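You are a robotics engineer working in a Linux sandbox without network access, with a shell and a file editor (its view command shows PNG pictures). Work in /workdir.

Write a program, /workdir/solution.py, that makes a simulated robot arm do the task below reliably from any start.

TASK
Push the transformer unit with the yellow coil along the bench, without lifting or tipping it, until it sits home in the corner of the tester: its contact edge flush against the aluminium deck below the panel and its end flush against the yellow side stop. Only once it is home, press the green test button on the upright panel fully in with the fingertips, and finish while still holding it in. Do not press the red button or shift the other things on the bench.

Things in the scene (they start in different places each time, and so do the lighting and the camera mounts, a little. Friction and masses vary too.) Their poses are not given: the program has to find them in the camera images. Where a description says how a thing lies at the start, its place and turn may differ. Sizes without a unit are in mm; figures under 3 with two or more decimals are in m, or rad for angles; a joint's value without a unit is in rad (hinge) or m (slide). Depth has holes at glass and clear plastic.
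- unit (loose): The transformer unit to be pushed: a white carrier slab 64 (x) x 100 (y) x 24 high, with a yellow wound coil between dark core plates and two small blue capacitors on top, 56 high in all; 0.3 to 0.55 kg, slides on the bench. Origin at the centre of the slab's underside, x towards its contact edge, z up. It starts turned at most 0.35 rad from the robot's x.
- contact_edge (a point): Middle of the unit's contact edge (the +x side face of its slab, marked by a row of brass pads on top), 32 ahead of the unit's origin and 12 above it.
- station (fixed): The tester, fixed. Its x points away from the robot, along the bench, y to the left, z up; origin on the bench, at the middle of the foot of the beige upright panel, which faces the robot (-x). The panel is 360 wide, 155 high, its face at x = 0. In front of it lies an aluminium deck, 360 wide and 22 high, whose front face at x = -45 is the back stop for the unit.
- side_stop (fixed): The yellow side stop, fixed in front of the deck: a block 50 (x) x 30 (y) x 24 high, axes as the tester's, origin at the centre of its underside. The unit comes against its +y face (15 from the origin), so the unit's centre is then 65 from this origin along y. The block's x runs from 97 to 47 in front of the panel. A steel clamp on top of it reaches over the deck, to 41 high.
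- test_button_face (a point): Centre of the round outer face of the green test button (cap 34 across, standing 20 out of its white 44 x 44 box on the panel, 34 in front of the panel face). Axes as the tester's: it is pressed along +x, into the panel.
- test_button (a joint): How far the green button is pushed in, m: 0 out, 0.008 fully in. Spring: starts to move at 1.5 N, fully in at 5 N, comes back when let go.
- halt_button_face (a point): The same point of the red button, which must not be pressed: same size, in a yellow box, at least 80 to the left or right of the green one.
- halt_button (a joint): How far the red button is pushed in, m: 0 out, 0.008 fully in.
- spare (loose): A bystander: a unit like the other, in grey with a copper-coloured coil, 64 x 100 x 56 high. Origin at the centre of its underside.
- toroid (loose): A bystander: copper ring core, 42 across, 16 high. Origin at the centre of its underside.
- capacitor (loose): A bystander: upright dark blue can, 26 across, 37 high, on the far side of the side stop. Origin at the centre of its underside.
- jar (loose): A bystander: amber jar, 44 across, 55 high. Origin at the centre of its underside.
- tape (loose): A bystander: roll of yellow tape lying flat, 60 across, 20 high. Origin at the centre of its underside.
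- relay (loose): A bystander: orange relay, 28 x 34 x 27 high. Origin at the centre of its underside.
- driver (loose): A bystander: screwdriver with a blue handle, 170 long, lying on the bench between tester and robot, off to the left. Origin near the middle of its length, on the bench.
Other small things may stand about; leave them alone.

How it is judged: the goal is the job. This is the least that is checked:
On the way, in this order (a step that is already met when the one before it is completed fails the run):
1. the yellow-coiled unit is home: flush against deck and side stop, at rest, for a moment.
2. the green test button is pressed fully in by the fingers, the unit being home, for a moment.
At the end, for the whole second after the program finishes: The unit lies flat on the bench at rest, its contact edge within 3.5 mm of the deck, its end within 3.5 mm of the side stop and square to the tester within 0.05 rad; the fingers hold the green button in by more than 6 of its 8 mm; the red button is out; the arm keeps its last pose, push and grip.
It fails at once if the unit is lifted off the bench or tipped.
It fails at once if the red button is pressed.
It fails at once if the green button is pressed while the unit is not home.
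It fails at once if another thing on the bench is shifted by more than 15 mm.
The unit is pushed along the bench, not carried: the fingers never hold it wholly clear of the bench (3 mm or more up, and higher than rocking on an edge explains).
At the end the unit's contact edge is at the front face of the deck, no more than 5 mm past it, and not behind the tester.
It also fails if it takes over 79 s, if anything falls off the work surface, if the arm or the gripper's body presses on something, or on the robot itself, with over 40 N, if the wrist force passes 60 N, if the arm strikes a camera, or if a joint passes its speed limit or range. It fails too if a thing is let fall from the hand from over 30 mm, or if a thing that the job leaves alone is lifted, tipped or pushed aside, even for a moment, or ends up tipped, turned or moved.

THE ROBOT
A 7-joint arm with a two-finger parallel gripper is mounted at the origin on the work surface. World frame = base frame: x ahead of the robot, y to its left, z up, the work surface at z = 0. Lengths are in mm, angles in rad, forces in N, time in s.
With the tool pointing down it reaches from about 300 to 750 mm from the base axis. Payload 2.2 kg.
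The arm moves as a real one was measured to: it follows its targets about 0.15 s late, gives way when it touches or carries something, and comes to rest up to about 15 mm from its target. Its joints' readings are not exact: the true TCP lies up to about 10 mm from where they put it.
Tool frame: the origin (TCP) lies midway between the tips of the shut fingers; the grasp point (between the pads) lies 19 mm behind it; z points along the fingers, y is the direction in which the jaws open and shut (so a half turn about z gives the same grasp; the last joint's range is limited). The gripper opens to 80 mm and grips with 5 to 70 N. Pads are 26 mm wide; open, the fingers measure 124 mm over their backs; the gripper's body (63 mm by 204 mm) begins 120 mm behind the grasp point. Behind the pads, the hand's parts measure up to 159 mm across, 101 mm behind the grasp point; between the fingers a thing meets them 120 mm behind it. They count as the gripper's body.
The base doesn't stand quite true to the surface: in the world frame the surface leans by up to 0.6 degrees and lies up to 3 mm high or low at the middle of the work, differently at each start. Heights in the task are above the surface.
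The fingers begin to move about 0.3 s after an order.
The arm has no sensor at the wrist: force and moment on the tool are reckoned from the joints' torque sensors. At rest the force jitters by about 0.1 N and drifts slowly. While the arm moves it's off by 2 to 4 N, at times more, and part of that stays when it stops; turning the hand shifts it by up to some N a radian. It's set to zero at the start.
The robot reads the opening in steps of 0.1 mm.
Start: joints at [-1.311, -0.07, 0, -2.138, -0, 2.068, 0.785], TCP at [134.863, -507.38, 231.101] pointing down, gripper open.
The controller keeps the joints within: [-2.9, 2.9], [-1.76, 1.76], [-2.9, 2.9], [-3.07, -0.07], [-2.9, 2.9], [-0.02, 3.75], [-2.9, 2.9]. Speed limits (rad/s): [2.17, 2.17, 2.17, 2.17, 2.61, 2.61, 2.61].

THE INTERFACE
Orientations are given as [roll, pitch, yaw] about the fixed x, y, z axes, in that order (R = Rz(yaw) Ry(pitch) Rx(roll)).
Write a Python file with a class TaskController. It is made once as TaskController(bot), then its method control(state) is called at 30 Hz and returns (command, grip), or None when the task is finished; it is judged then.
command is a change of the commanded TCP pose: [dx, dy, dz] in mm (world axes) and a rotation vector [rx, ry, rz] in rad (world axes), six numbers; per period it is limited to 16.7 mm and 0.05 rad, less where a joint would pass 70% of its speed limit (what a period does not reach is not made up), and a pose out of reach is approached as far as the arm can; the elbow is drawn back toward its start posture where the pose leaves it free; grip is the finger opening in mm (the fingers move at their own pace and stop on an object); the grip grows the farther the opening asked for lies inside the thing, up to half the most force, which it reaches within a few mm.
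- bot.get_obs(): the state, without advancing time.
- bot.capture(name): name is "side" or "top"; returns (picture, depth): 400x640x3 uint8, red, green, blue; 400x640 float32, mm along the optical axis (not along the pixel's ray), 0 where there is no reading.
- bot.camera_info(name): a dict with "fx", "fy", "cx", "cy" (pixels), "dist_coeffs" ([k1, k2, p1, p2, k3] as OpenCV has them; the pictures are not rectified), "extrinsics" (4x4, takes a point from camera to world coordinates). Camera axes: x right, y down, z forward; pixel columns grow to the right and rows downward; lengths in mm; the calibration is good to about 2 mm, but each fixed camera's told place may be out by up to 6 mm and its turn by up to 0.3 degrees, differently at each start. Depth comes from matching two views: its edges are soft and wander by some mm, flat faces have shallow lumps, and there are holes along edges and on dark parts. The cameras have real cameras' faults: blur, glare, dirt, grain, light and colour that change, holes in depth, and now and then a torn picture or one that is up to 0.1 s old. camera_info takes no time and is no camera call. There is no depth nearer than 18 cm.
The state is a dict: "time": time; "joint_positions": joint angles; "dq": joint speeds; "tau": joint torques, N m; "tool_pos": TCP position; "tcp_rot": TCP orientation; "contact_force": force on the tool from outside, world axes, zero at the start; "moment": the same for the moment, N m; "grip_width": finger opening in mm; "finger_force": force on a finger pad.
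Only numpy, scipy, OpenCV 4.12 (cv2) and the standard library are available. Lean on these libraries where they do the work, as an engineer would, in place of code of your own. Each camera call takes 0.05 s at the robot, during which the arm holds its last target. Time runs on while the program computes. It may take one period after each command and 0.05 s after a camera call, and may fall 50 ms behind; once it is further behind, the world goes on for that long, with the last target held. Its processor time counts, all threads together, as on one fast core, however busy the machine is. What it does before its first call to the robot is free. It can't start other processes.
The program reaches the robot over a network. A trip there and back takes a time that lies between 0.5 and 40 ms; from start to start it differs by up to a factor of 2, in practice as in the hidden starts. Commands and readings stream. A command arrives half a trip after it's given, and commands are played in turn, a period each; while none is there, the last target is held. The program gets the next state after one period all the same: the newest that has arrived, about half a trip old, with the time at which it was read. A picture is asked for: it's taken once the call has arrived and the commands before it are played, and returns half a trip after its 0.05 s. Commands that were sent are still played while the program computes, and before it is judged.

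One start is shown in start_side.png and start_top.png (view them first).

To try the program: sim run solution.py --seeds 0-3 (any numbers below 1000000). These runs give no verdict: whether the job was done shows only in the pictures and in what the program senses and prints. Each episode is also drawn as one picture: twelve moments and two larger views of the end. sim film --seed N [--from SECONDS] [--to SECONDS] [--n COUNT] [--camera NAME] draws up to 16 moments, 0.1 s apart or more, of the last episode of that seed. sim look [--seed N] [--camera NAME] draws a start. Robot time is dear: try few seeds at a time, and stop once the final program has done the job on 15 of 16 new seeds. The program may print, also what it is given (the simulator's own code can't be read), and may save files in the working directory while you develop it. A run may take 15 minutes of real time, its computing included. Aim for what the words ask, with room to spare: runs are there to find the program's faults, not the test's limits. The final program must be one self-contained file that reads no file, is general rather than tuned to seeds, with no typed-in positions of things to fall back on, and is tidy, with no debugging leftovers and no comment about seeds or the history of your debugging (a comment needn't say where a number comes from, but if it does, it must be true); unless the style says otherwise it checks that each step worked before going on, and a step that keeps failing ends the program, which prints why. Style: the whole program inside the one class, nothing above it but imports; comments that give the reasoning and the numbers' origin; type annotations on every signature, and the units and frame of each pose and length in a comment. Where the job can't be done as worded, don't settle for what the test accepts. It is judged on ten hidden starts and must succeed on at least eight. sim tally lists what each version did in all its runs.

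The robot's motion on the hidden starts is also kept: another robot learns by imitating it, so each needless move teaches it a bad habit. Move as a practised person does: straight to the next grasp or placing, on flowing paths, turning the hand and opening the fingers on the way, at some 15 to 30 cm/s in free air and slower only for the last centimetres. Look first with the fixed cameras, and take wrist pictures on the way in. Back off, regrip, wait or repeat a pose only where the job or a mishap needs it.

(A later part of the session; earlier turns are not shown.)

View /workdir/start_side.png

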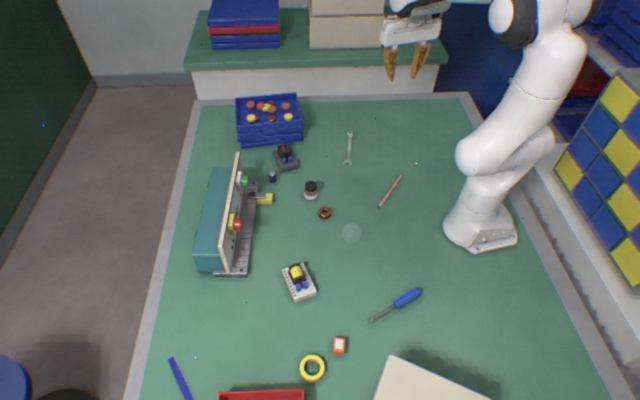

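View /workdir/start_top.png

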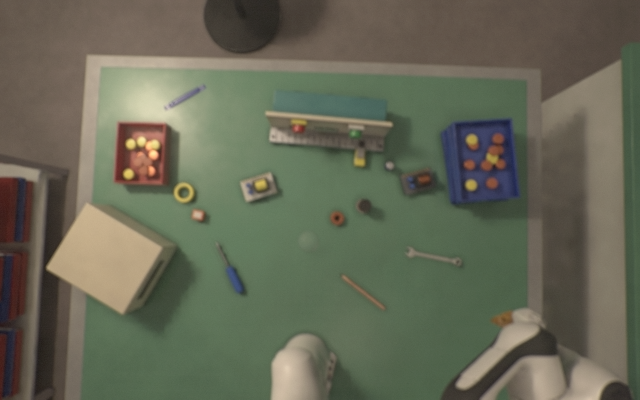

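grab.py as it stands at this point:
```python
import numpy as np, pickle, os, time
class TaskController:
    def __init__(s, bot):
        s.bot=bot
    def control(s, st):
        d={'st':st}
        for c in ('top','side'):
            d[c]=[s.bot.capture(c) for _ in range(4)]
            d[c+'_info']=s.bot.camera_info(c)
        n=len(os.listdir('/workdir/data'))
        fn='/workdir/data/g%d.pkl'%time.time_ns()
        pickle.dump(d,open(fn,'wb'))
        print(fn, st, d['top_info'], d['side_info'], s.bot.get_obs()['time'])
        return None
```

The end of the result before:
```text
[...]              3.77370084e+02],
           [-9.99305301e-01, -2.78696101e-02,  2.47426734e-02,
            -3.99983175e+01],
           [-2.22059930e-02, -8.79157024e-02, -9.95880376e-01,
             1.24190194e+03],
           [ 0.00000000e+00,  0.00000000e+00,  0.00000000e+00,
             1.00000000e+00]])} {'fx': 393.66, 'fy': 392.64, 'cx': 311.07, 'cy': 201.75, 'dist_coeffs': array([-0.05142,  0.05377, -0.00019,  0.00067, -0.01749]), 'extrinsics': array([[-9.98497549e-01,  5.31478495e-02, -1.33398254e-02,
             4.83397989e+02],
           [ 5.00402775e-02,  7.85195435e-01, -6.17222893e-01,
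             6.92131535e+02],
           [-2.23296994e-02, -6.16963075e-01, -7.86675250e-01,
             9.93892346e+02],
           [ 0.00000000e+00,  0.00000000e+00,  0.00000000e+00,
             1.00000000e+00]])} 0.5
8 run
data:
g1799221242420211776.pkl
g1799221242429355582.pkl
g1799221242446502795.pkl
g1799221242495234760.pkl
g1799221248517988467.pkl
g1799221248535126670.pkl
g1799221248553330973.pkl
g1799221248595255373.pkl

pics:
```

```bash
cd /workdir; cd data; mv g1799221242446502795.pkl s0.pkl; mv g1799221242495234760.pkl s1.pkl; mv g1799221242420211776.pkl s2.pkl; mv g1799221242429355582.pkl s3.pkl; mv g1799221248553330973.pkl s4.pkl; mv g1799221248517988467.pkl s5.pkl; mv g1799221248535126670.pkl s6.pkl; mv g1799221248595255373.pkl s7.pkl; cd ..
cat > v.py <<'E'
import pickle,cv2,numpy as np
for cam,box in (('top',(200,60,460,260)),('side',(150,130,410,330))):
    T=[]
    for i in range(8):
        d=pickle.load(open(f'data/s{i}.pkl','rb'))
        im=np.median([a for a,b in d[cam]],0).astype(np.uint8)
        T.append(cv2.resize(im[box[1]:box[3],box[0]:box[2],::-1],None,fx=2.5,fy=2.5,interpolation=cv2.INTER_CUBIC))
    T.append(T[0]*0)
    cv2.imwrite(f'{cam}.png',np.vstack([np.hstack(T[i:i+3]) for i in (0,3,6)]))
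E
python3 v.py; ls pics
```

View /workdir/top.png

View /workdir/side.png

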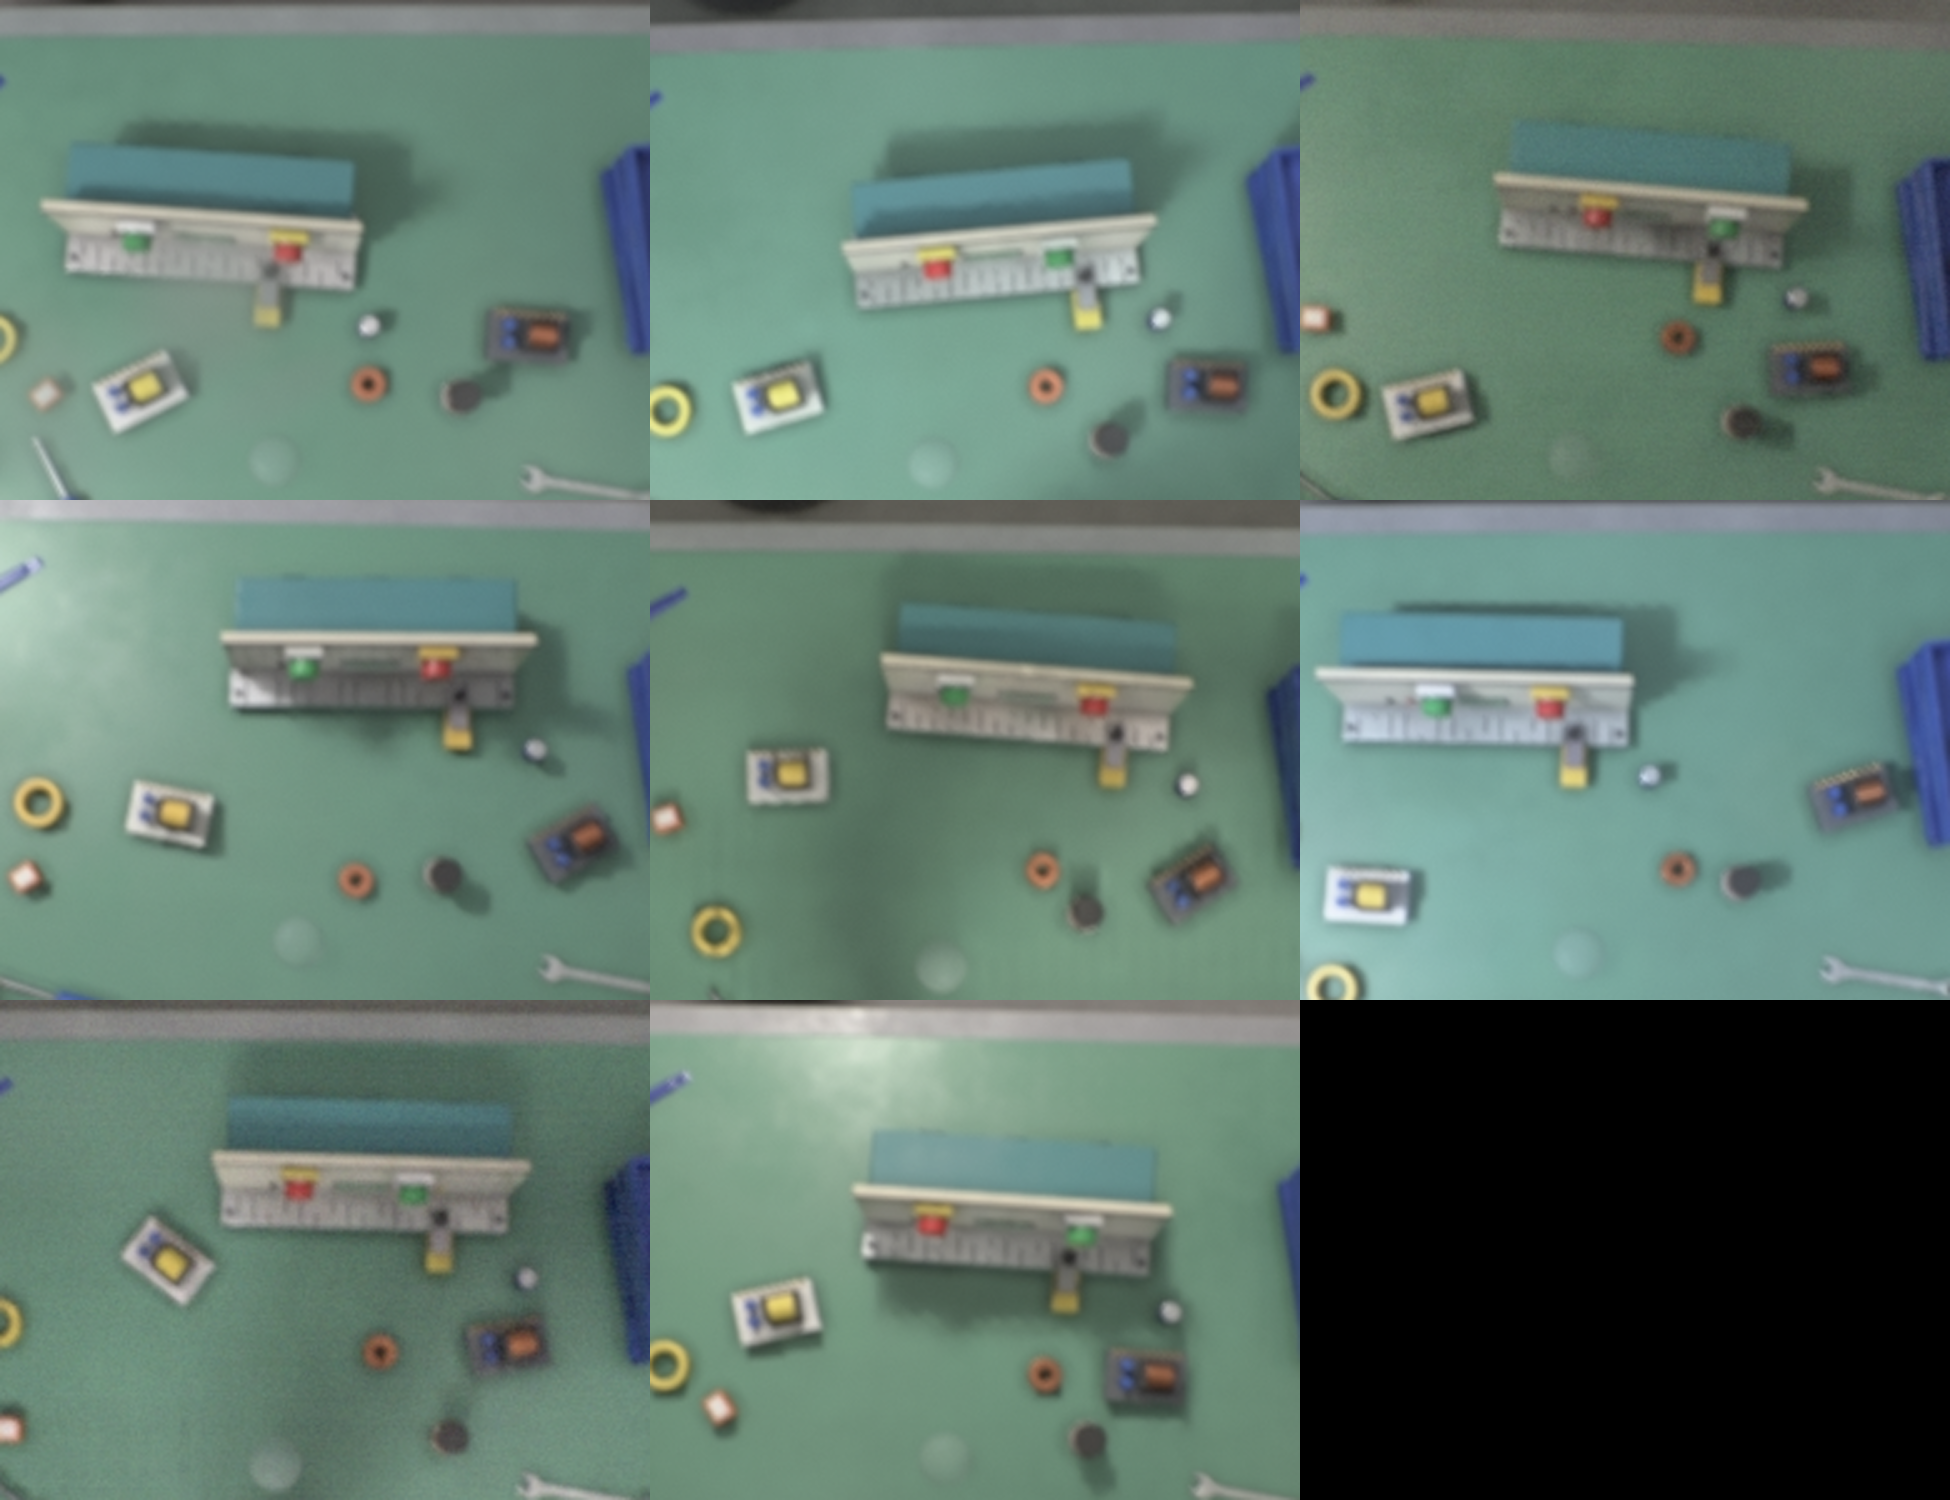

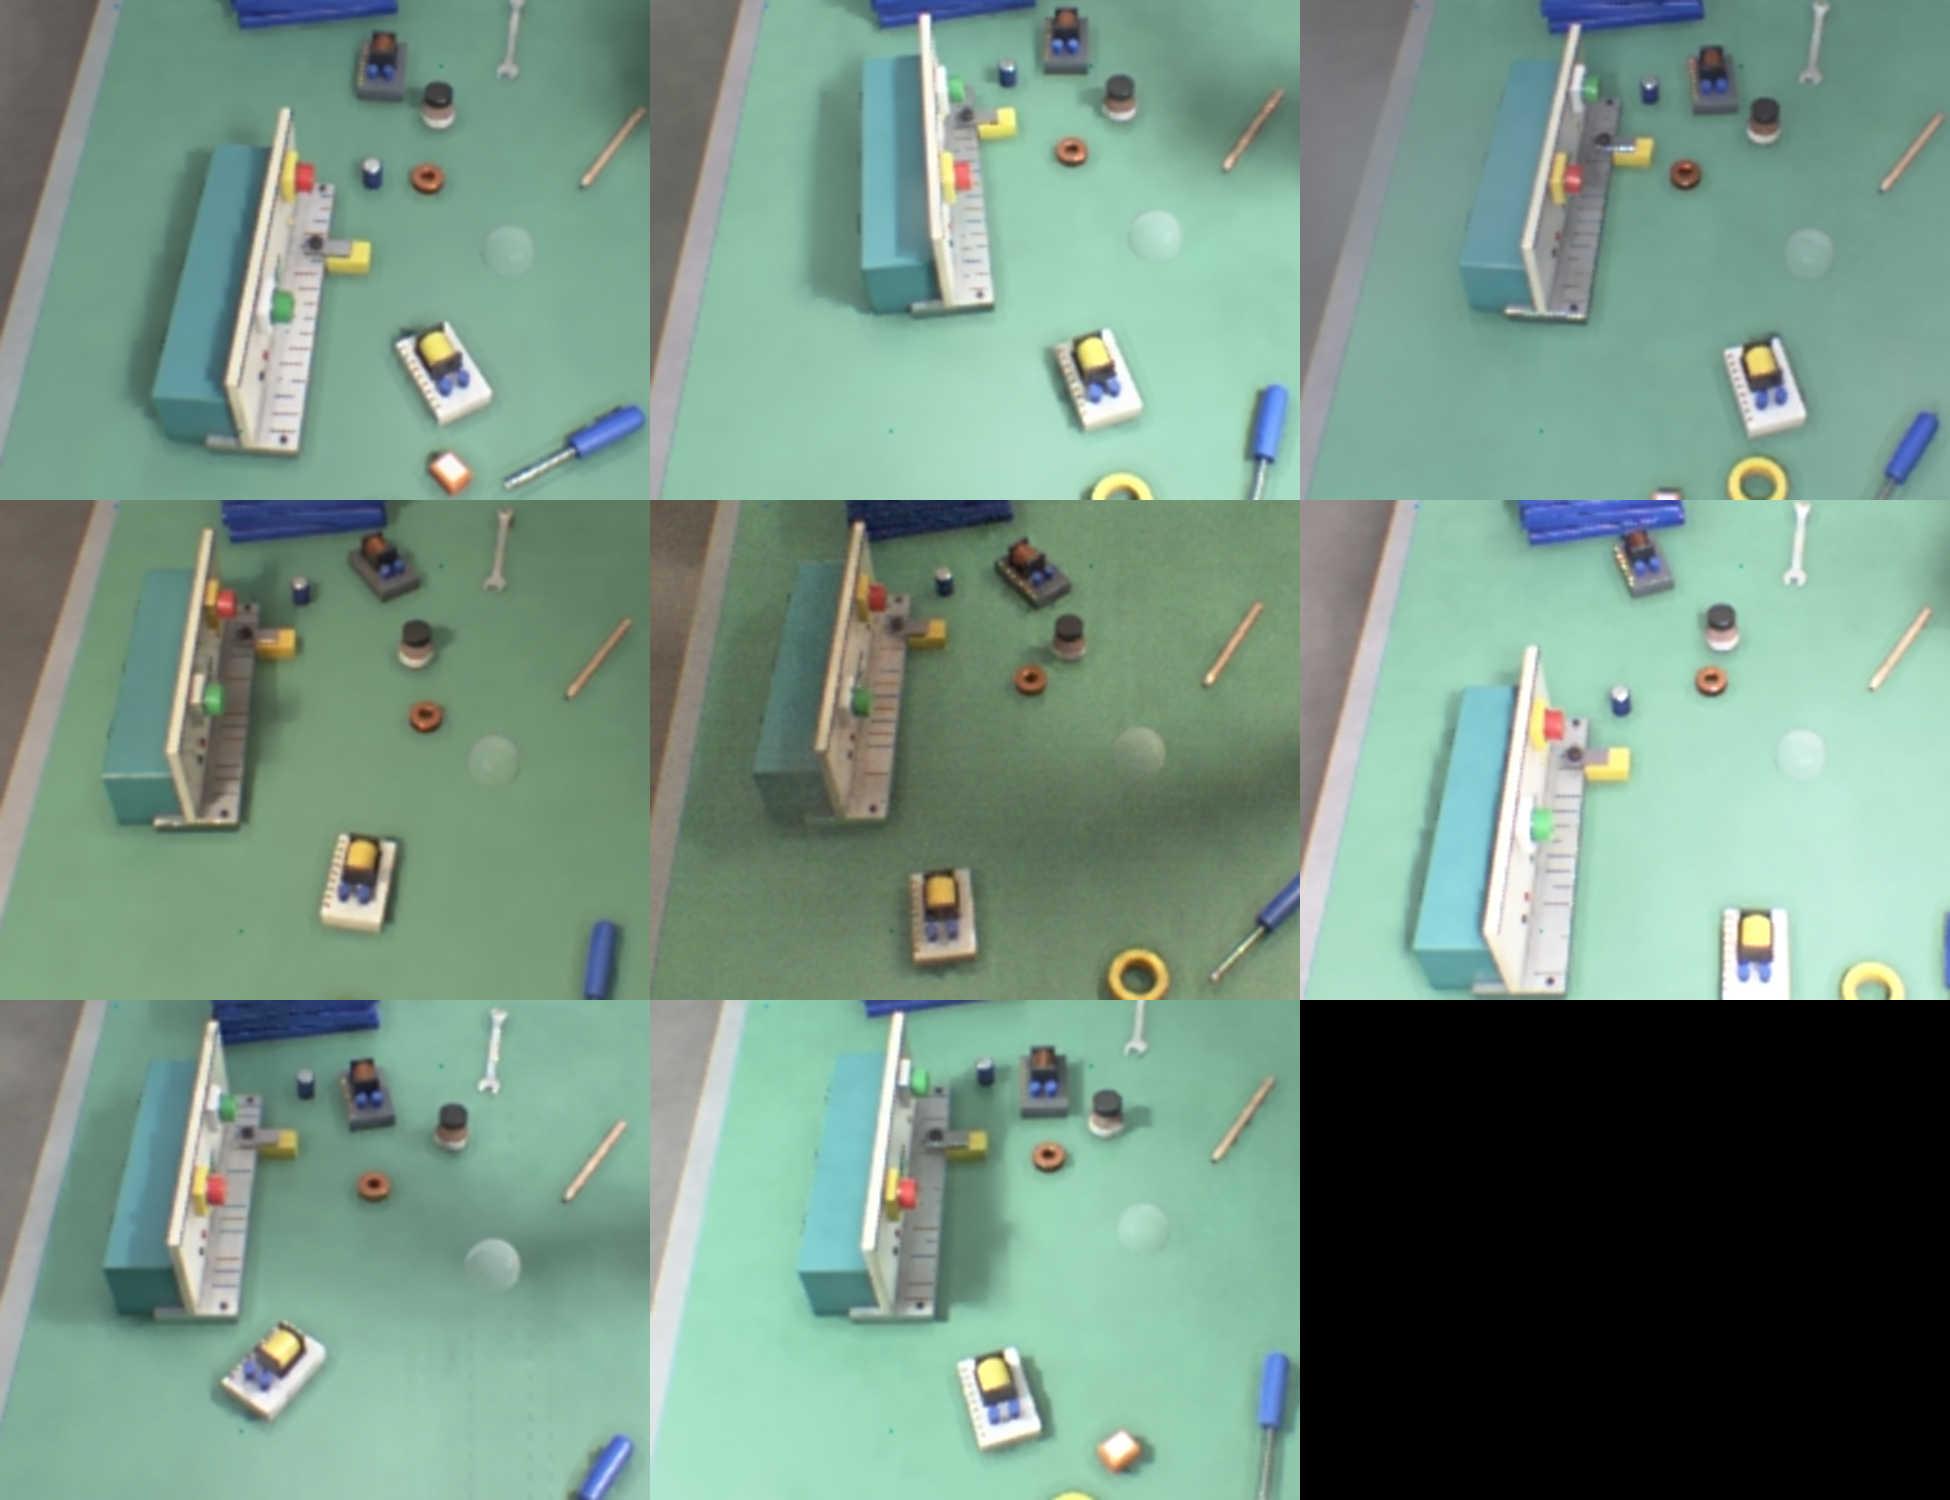

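```bash
cd /workdir; cat > lib.py <<'E'
import pickle,cv2,numpy as np
def load(i): return pickle.load(open(f'data/s{i}.pkl','rb'))
def K(I): return np.array([[I['fx'],0,I['cx']],[0,I['fy'],I['cy']],[0,0,1]])
def rays(I):
    u,v=np.meshgrid(np.arange(640.),np.arange(400.))
    p=cv2.undistortPoints(np.stack([u,v],-1).reshape(-1,1,2),K(I),I['dist_coeffs']).reshape(400,640,2)
    return np.dstack([p,np.ones((400,640))])
def cloud(I,D):
    E=I['extrinsics']; return (rays(I)*D[...,None])@E[:3,:3].T+E[:3,3]
def proj(I,P):
    E=I['extrinsics']; c=(P.reshape(-1,3)-E[:3,3])@E[:3,:3]
    return cv2.projectPoints(c,np.zeros(3),np.zeros(3),K(I),I['dist_coeffs'])[0].reshape(P.shape[:-1]+(2,))
def med(d,cam):
    im=np.median([a for a,b in d[cam]],0).astype(np.uint8)
    D=np.array([b for a,b in d[cam]]); n=(D>0).sum(0); D=D.sum(0)/np.maximum(n,1)
    return im,D
E
cat > v2.py <<'E'
from lib import *
T=[]
for i in (0,4,6):
  d=load(i)
  R=[]
  for cam,box in (('top',(200,60,460,260)),('side',(150,130,410,330))):
    im,D=med(d,cam); P=cloud(d[cam+'_info'],D)
    m=(D>0)&(abs(P[...,2])<15)&(P[...,0]>250)&(P[...,0]<750)&(abs(P[...,1])<400)
    A=np.c_[P[m][:,:2]-[500,0],np.ones(m.sum())]; c=np.linalg.lstsq(A,P[m][:,2],rcond=None)[0]
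    print(i,cam,c,np.std(A@c-P[m][:,2]), np.std((d[cam][0][1]-d[cam][1][1])[m&(d[cam][0][1]>0)&(d[cam][1][1]>0)]))
    h=P[...,2]-(P[...,0]-500)*c[0]-P[...,1]*c[1]-c[2]
    v=cv2.applyColorMap(np.clip((h+10)*255/90,0,255).astype(np.uint8),cv2.COLORMAP_TURBO); v[D==0]=0
    R.append(cv2.resize(v[box[1]:box[3],box[0]:box[2]],None,fx=3,fy=3,interpolation=cv2.INTER_NEAREST))
  T.append(np.hstack(R))
cv2.imwrite('h.png',np.vstack(T))
E
python3 v2.py
```

View /workdir/h.png

```text
0 top [-7.28349548e-04  8.06494838e-03  7.46565948e-01] 2.947761097404948 4.295135
0 side [-0.00479968  0.0075096   2.18809275] 2.7918536627036024 3.8880057
4 top [-0.00648276 -0.00154936 -0.13315672] 3.135477425970723 4.488997
4 side [-7.05998176e-03  1.40252990e-04 -1.58723689e+00] 3.3538281470776123 3.9502559
6 top [-0.00469597 -0.00296312  0.23288874] 3.1313620077334092 4.410369
6 side [-2.25330891e-03  2.80399074e-04  6.93758966e+00] 2.3216777787599128 3.7921445
```

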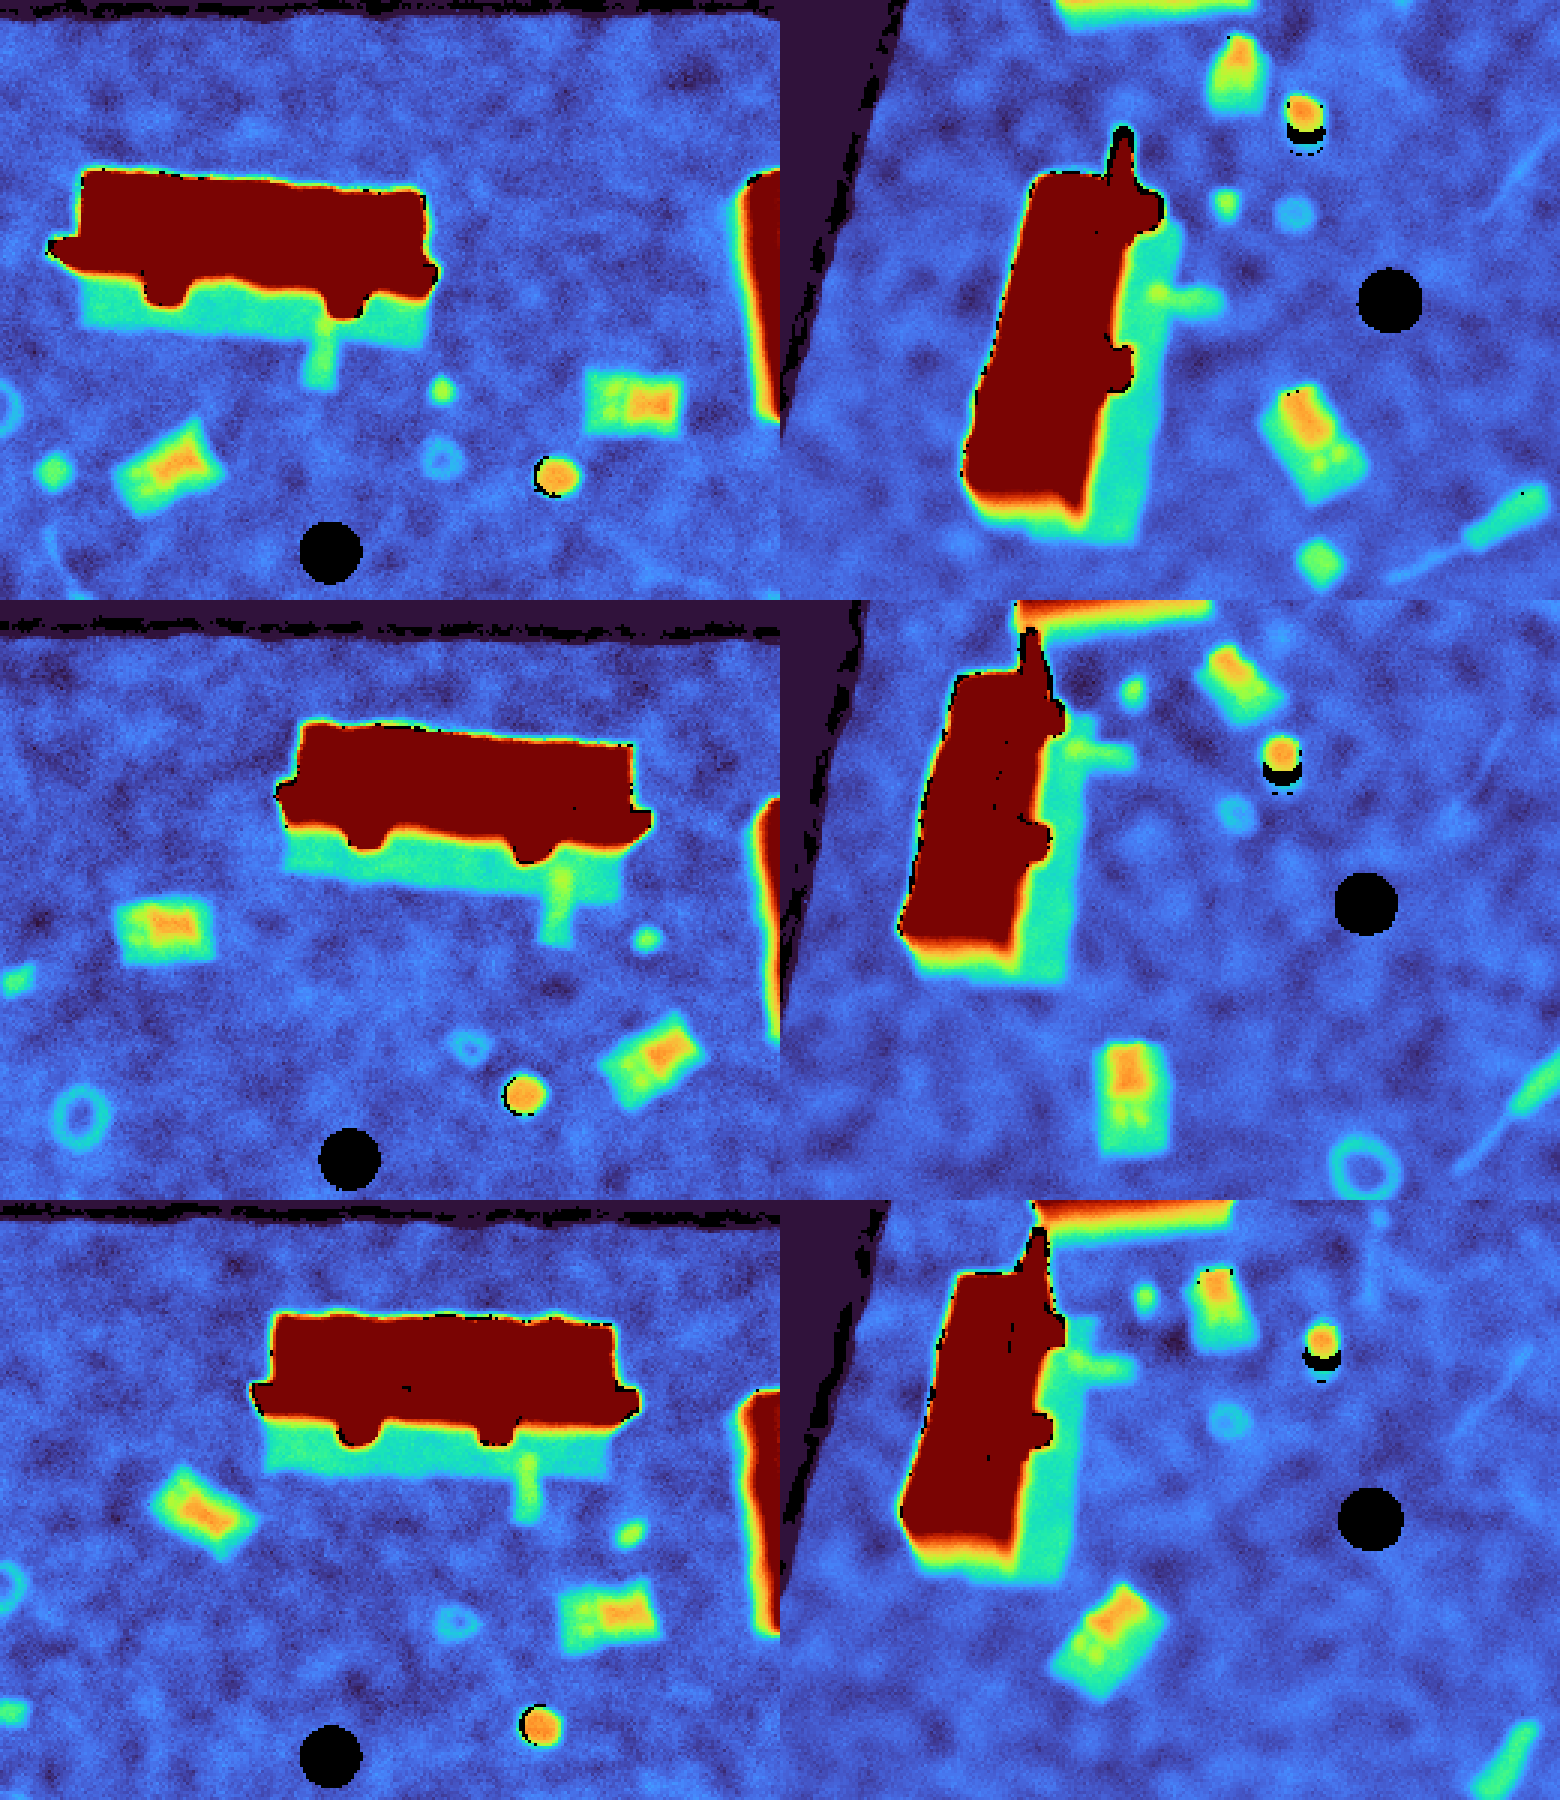

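```bash
cd /workdir; sed -i "s/print(fn.*/print(fn)/" grab.py; sim run grab.py --seeds 8-31 > o.txt; python3 - <<'E'
import re,os
t=open('o.txt').read()
for s,f in re.findall(r'seed (\d+):.*?(/workdir/data/g\d+.pkl)',t,re.S): os.rename(f,f'data/s{s}.pkl')
E
cat > v3.py <<'E'
from lib import *
T=[]
X,Y=np.meshgrid(np.arange(760,260,-1.6),np.arange(450,-330,-1.6),indexing='ij')
for i in range(8,32):
    d=load(i); im,D=med(d,'top')
    uv=proj(d['top_info'],np.dstack([X,Y,X*0+20])).astype(np.float32)
    o=cv2.remap(im,uv[...,0],uv[...,1],cv2.INTER_CUBIC)[...,::-1].copy()
    cv2.putText(o,str(i),(5,20),0,0.7,(0,0,255),2);T.append(o)
cv2.imwrite('top.png',np.vstack([np.hstack(T[i:i+4]) for i in range(0,24,4)]))
E
python3 v3.py
```

View /workdir/top.png

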